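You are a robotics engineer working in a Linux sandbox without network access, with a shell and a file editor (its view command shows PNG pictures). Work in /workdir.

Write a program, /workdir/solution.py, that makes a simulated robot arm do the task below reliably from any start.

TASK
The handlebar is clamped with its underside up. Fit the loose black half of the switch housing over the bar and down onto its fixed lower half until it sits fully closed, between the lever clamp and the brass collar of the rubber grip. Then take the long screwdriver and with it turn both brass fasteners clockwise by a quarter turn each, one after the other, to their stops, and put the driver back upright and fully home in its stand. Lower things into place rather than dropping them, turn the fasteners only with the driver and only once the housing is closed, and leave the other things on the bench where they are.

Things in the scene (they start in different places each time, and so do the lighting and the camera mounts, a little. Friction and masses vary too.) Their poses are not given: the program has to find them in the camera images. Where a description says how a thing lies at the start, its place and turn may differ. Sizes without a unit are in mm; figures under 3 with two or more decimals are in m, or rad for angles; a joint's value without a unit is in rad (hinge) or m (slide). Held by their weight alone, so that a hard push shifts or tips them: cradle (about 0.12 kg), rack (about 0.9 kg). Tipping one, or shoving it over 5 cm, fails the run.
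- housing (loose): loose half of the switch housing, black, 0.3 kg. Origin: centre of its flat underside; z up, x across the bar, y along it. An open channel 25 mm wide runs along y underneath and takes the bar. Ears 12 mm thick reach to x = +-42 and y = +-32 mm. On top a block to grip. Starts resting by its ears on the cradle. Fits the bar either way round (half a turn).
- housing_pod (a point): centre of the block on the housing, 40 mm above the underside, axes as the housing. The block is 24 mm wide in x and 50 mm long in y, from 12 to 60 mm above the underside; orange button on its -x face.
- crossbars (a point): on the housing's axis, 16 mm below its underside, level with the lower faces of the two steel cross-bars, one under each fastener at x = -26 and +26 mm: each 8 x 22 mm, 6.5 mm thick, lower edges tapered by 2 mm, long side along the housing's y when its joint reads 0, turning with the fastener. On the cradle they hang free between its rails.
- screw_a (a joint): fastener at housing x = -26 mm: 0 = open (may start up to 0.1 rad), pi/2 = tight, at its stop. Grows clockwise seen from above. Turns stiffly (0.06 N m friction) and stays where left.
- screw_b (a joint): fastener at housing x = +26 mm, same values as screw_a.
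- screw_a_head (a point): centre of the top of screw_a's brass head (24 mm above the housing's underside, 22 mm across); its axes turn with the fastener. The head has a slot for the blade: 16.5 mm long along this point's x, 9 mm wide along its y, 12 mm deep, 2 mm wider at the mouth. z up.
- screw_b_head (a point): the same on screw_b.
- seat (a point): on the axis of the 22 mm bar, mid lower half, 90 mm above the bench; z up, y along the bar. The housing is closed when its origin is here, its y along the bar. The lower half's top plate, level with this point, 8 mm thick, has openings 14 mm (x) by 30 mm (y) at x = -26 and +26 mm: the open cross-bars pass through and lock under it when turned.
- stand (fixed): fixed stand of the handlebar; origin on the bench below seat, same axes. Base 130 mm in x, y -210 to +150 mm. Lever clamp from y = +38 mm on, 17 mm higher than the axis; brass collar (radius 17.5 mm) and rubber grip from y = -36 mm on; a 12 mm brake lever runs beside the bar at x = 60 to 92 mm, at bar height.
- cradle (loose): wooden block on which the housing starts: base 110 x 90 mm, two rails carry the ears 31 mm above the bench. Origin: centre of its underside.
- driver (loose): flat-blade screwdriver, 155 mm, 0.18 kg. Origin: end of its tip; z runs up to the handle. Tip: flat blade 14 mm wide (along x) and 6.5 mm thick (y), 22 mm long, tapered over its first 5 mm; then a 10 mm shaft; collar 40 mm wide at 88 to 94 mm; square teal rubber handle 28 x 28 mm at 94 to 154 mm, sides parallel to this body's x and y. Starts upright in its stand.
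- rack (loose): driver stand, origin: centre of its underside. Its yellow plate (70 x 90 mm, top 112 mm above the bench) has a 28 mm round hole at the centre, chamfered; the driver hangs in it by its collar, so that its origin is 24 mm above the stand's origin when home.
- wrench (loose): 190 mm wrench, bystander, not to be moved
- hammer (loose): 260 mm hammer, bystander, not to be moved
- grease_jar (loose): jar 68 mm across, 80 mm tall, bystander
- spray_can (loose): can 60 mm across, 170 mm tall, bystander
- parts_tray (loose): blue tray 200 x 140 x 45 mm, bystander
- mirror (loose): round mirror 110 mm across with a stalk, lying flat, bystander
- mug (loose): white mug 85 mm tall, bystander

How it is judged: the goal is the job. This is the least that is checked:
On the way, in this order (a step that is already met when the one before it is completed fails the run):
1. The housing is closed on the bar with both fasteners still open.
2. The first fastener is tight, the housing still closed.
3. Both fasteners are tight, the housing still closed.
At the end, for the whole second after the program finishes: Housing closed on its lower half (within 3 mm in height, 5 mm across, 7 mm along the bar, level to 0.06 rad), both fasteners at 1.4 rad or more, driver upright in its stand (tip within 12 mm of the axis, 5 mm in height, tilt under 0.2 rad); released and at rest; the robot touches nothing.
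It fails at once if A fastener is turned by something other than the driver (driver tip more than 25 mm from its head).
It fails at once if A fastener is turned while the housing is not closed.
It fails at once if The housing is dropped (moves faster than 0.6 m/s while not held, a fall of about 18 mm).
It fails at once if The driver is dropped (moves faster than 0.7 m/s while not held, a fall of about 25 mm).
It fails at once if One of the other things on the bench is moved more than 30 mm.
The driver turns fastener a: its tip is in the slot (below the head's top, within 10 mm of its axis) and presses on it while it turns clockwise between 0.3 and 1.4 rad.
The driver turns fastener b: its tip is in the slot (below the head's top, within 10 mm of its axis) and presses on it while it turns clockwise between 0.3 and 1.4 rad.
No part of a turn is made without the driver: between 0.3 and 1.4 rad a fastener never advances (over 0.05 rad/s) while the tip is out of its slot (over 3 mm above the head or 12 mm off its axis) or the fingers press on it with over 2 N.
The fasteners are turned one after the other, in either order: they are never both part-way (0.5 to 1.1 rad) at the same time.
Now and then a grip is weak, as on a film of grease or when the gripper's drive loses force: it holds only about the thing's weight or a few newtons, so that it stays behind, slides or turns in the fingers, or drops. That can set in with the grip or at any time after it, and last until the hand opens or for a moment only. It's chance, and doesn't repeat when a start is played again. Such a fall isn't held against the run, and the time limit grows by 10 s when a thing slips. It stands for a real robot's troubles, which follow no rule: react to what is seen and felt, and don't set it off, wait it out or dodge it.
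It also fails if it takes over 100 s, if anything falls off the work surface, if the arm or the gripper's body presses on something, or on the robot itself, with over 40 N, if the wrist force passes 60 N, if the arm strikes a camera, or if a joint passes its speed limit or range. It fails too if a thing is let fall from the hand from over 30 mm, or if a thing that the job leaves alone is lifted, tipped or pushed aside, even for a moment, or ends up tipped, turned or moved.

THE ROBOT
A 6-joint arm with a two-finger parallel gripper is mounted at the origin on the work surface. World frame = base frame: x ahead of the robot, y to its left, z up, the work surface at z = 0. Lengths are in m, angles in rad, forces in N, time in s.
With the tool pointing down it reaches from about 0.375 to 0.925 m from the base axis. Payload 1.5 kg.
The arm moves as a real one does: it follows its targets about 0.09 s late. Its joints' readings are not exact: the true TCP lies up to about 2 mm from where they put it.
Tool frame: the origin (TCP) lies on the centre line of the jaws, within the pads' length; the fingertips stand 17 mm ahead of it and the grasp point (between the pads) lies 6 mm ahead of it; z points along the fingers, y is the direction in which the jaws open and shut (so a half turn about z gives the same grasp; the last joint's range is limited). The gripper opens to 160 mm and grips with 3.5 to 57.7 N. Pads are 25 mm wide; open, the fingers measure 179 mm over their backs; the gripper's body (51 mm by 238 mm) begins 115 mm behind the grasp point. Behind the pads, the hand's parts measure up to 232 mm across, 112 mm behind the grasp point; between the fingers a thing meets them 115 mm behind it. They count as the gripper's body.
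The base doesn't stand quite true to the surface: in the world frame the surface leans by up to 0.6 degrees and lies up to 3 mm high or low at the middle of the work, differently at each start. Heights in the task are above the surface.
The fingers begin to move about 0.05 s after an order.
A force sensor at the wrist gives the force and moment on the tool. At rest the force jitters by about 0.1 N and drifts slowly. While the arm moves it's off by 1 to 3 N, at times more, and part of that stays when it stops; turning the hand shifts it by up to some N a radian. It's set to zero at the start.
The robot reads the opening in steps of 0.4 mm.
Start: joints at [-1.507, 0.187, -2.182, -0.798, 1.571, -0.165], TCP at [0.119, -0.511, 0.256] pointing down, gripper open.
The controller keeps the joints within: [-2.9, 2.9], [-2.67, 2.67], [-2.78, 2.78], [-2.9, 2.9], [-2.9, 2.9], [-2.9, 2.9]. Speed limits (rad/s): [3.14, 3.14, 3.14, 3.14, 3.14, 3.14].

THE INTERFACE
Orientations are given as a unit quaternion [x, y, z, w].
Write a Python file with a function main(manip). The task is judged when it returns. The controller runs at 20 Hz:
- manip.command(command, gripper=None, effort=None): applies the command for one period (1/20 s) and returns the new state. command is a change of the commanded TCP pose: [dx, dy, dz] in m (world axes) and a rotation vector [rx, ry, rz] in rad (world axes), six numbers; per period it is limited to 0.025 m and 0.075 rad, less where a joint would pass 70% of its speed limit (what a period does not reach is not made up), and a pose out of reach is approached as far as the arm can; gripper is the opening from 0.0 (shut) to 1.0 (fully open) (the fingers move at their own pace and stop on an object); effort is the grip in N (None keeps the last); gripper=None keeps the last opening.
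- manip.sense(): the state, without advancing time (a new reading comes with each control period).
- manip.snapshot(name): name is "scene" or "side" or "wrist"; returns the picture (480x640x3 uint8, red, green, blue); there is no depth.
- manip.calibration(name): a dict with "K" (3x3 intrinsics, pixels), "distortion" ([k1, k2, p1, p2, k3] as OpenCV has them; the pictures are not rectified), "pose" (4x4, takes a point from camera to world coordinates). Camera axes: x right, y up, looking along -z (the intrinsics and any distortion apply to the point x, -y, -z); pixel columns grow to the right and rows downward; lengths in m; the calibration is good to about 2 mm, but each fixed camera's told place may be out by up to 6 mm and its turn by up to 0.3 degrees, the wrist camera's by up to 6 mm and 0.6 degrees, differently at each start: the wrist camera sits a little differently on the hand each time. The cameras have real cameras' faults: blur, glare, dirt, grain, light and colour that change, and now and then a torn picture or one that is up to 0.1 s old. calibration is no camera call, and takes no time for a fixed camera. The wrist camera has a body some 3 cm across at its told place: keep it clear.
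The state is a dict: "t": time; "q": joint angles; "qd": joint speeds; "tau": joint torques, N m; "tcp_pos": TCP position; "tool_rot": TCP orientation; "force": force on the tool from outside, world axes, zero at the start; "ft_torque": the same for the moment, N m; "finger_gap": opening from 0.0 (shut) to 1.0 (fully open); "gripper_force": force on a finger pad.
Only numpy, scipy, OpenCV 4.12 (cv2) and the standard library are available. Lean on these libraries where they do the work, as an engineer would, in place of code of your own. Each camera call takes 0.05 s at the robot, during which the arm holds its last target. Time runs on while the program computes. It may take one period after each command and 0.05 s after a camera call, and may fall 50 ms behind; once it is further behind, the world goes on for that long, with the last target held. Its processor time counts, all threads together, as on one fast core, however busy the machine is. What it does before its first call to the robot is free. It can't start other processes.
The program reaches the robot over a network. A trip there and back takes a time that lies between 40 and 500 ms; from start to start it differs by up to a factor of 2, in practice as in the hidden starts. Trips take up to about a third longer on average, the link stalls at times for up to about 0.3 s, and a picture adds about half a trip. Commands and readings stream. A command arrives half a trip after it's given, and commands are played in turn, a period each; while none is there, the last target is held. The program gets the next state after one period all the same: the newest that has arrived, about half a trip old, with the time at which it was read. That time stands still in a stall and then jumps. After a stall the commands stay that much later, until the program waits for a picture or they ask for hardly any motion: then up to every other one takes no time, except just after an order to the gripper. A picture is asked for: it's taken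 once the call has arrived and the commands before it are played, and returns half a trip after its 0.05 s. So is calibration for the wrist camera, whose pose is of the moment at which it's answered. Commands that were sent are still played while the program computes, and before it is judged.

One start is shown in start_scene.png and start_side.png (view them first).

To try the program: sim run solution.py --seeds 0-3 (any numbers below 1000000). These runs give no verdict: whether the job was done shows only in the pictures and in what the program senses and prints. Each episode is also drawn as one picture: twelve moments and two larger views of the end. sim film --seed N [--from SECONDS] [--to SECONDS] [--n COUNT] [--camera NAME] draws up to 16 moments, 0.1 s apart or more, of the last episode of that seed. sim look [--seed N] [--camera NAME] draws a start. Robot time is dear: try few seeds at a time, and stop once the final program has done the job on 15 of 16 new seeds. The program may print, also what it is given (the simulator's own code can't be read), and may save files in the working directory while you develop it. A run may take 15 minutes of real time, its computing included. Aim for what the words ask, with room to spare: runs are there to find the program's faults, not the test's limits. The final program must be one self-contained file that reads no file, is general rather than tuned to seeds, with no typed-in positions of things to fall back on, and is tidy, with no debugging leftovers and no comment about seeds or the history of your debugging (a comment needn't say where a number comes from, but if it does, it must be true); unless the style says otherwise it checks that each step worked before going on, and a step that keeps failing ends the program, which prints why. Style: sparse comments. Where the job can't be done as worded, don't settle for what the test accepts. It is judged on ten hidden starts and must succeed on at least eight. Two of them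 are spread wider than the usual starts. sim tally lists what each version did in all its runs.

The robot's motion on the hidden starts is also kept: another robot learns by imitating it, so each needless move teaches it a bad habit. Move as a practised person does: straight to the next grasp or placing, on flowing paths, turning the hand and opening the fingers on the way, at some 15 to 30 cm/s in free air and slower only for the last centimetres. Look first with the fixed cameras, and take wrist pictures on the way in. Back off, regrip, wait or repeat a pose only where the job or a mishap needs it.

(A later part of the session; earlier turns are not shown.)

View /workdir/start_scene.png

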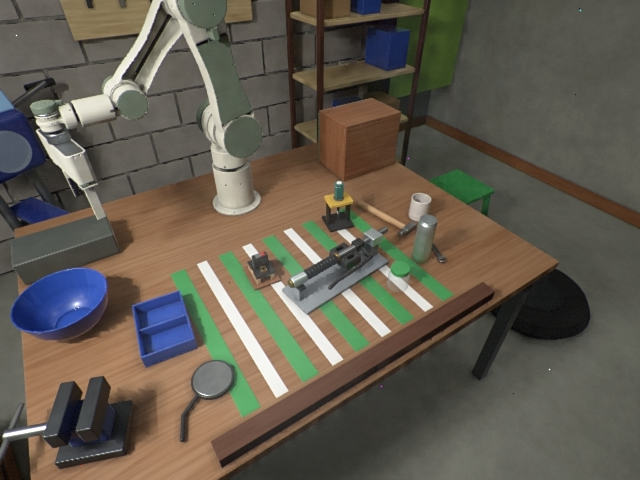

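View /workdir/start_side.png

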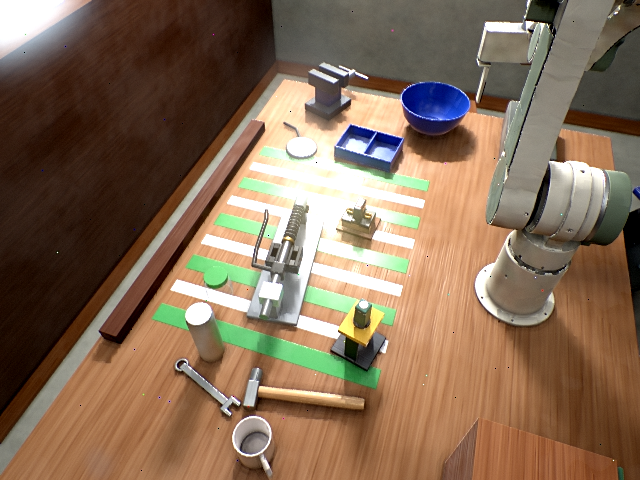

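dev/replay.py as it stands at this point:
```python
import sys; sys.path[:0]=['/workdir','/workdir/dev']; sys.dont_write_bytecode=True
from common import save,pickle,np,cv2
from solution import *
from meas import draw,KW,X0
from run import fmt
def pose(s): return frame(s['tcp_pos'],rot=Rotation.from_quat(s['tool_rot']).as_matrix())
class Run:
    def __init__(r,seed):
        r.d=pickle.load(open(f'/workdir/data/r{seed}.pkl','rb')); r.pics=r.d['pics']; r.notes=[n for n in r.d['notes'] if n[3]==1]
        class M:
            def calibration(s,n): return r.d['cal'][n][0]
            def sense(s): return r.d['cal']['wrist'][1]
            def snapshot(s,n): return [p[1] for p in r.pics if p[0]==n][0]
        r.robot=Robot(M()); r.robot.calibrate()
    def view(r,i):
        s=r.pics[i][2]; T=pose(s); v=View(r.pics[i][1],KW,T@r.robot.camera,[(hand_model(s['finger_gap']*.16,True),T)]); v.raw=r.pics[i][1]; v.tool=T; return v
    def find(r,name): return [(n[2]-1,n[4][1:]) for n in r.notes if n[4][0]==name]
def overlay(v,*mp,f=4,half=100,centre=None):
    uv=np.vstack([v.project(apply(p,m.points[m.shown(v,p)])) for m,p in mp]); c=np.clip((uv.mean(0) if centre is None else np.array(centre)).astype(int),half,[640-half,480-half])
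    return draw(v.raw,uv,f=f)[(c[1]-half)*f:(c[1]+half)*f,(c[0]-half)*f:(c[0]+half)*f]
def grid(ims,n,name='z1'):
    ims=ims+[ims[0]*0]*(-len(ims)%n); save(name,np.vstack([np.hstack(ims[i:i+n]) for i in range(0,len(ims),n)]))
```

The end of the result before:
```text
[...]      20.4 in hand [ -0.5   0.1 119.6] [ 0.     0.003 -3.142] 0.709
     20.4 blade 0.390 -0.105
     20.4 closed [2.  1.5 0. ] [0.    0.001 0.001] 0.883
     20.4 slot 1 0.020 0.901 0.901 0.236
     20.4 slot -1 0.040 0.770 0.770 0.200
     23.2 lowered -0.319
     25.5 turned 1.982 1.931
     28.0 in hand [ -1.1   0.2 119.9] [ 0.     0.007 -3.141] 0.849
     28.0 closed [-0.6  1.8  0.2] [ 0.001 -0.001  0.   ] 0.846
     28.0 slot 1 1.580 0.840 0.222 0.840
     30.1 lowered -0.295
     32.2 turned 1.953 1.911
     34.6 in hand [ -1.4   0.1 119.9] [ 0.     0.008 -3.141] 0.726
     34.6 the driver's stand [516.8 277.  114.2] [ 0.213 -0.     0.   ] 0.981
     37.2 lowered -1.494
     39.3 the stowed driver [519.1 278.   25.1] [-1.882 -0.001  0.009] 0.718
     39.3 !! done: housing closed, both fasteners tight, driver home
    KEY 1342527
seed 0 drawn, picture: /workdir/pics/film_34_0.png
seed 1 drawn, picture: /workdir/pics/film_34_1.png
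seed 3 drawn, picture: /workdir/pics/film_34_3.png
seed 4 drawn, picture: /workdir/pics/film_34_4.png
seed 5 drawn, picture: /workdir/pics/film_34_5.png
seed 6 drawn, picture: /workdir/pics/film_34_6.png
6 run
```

View /workdir/pics/film_34_1.png

```bash
cd /workdir/dev; cat > t5.py <<'E'
from replay import *
REF=Model(outline(rect(-65,65,-210,150),-82,-90)+outline(rect(-16.5,16.5,38,72),14),[(-42,42,-32,32,-30,12),(-17,17,-220,-36,-15,15),(-11,11,72,190,-11,11)],step=2)
o=[]
for s in (0,1,3,4,5,6):
    r=Run(s); i,(seat,_)=r.find('the lower half')[0]
    idx=[i]+[j for j,_ in r.find('closed')]
    for j in idx:
        v=r.view(j)
        if j==i: v.screens.append((HOUSING,v.tool@r.find('in hand')[0][1][0]))
        f,sh=v.refine(REF,seat,[.004,.004,.0005,.001,.001,.02])
        a=r.d['log'][r.pics[j][3]-1][3]; b=r.pics[j][2]
        print(s,j,fmt(np.linalg.inv(seat)@f),'%.2f'%sh,fmt(v.tool),(b['tcp_pos']-a['tcp_pos'])*1e3)
        if s==4: o.append(overlay(v,(REF,seat),(SEAT,seat),f=2,half=240,centre=(320,240)))
grid(o,2)
E
python3 t5.py
```

View /workdir/pics/z1.png

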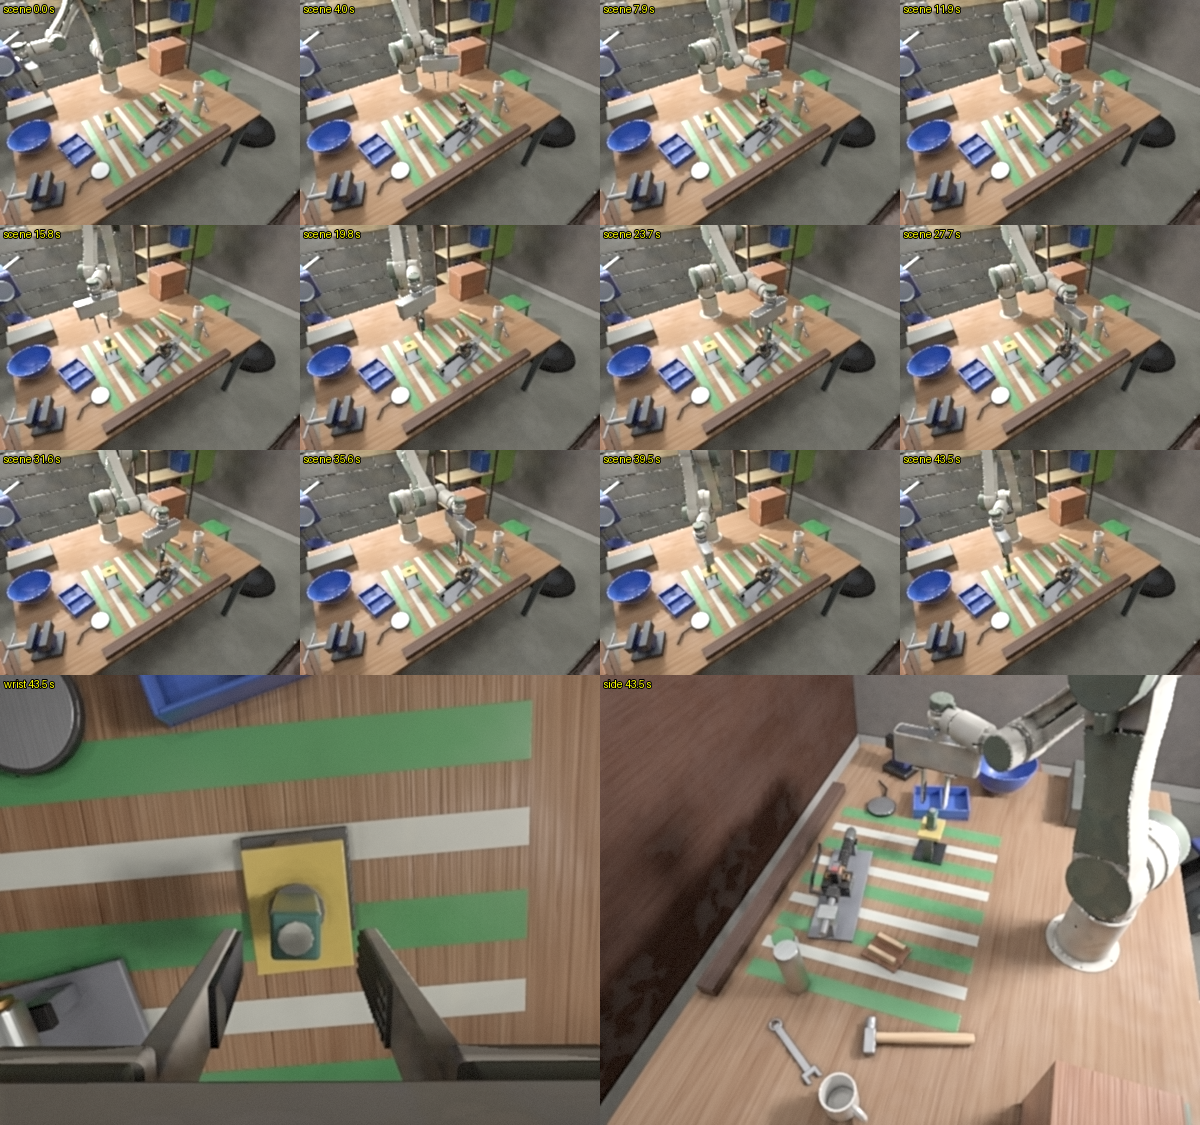

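```text
0 4 [ 0.1  1.3 -0.4] [0. 0. 0.] 0.77 [562.1 -49.3 193. ] [ 0.172  0.    -3.141] [0.5  0.03 0.06]
0 5 [-0.3  1.3 -0.2] [0.001 0.    0.   ] 0.72 [651.4 -69.9 132. ] [0.192 0.002 3.141] [ 0.   -0.04 -0.01]
0 7 [ 0.8  1.8 -0.4] [-0.002  0.     0.001] 0.85 [593.8 -55.5 280. ] [0.237 0.    3.141] [0.62 0.01 0.55]
0 8 [ 0.1  1.5 -0.5] [0.    0.    0.001] 0.80 [628.2 -63.  252.8] [0.293 0.001 3.141] [-0.05 -0.06 -0.23]
1 4 [-0.4  0.2 -0. ] [0.001 0.    0.   ] 0.75 [628.1  39.8 192.5] [-0.189 -0.001 -3.141] [ 1.22 -0.24  0.3 ]
1 5 [-1.4  0.8  0. ] [ 0.003  0.    -0.   ] 0.67 [709.8  58.4 129.4] [-0.179  0.     3.141] [-0.4  -0.03 -0.42]
1 7 [-1.3  0.8  0. ] [ 0. -0.  0.] 0.79 [649.6  49.6 274.6] [-0.135 -0.     3.141] [ 0.75 -0.11  0.44]
1 8 [-1.9  0.5  0.2] [ 0.001 -0.     0.   ] 0.80 [684.9  54.2 251.6] [-0.107  0.     3.141] [-0.02 -0.21 -0.28]
3 4 [ 1.1  0.3 -0.1] [ 0.002 -0.    -0.   ] 0.66 [ 520.5 -122.7  192.1] [-0.038 -0.001 -3.141] [ 0.78 -0.52  0.02]
3 5 [ 0.1  0.7 -0.5] [ 0.005 -0.    -0.   ] 0.62 [ 599.7 -114.7  129.7] [-0.033 -0.001  3.141] [-0.5   0.01 -0.47]
3 7 [ 0.6  0.6 -0.4] [0. 0. 0.] 0.76 [ 538.8 -114.5  273.9] [ 0.01  -0.001  3.141] [ 0.68 -0.2   0.33]
3 8 [-0.1  1.  -0.3] [ 0.003 -0.     0.   ] 0.72 [ 576.6 -114.7  250.6] [ 0.124 -0.035 -3.138] [-0.53 -0.34 -1.22]
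4 4 [-0.  -0.4  0.3] [ 0.003  0.    -0.   ] 0.73 [535.5  98.9 192.4] [-0.067 -0.001  3.141] [ 0.74 -0.28  0.22]
4 5 [-1.2  0.4  0.2] [ 0.001 -0.     0.   ] 0.67 [620.4 102.9 133.1] [-0.071 -0.001  3.141] [-0.24 -0.07 -0.21]
4 7 [-0.6  0.1  0.2] [ 0.001  0.    -0.   ] 0.82 [559.8 102.8 278.6] [-0.017 -0.001 -3.141] [ 0.83 -0.09  0.43]
4 8 [-1.7  0.   0.2] [ 0.001 -0.    -0.   ] 0.80 [596.5 102.5 252.1] [ 0.065 -0.    -3.141] [-0.13 -0.3  -0.81]
5 4 [-0.4  1.6 -0.2] [0.002 0.    0.   ] 0.69 [550.5 110.9 192.1] [ 0.083 -0.001  3.141] [1.09 0.   0.47]
5 5 [-0.9  1.6 -0. ] [ 0.005 -0.     0.   ] 0.70 [628.4 109.6 130.7] [ 0.088 -0.001 -3.141] [-0.47 -0.06 -0.42]
5 7 [-0.7  2.1 -0.5] [0.001 0.    0.   ] 0.74 [567.9 119.  274.5] [ 0.133 -0.001 -3.141] [ 0.76 -0.14  0.56]
5 8 [-1.3  2.5 -0.2] [0.003 0.    0.   ] 0.68 [603.7 113.4 247.6] [ 0.185 -0.    -3.141] [-0.51  0.15 -1.38]
6 4 [0.  0.7 0.2] [0.007 0.    0.   ] 0.70 [623.4  78.3 192.9] [ 0.053 -0.     3.141] [ 0.63 -0.34  0.33]
6 5 [-1.  -0.2  0.3] [0.003 0.    0.   ] 0.76 [707.1  77.9 131.1] [0.051 0.    3.141] [-0.13 -0.33  0.21]
6 7 [-0.2  0.8  0.3] [0. 0. 0.] 0.84 [646.6  84.7 276.9] [ 0.106 -0.     3.142] [ 0.59 -0.25  0.54]
6 8 [-1.1  0.7 -0.1] [0.002 0.    0.   ] 0.78 [683.   80.2 251.2] [ 0.169  0.    -3.142] [-0.35  0.13 -1.26]
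```

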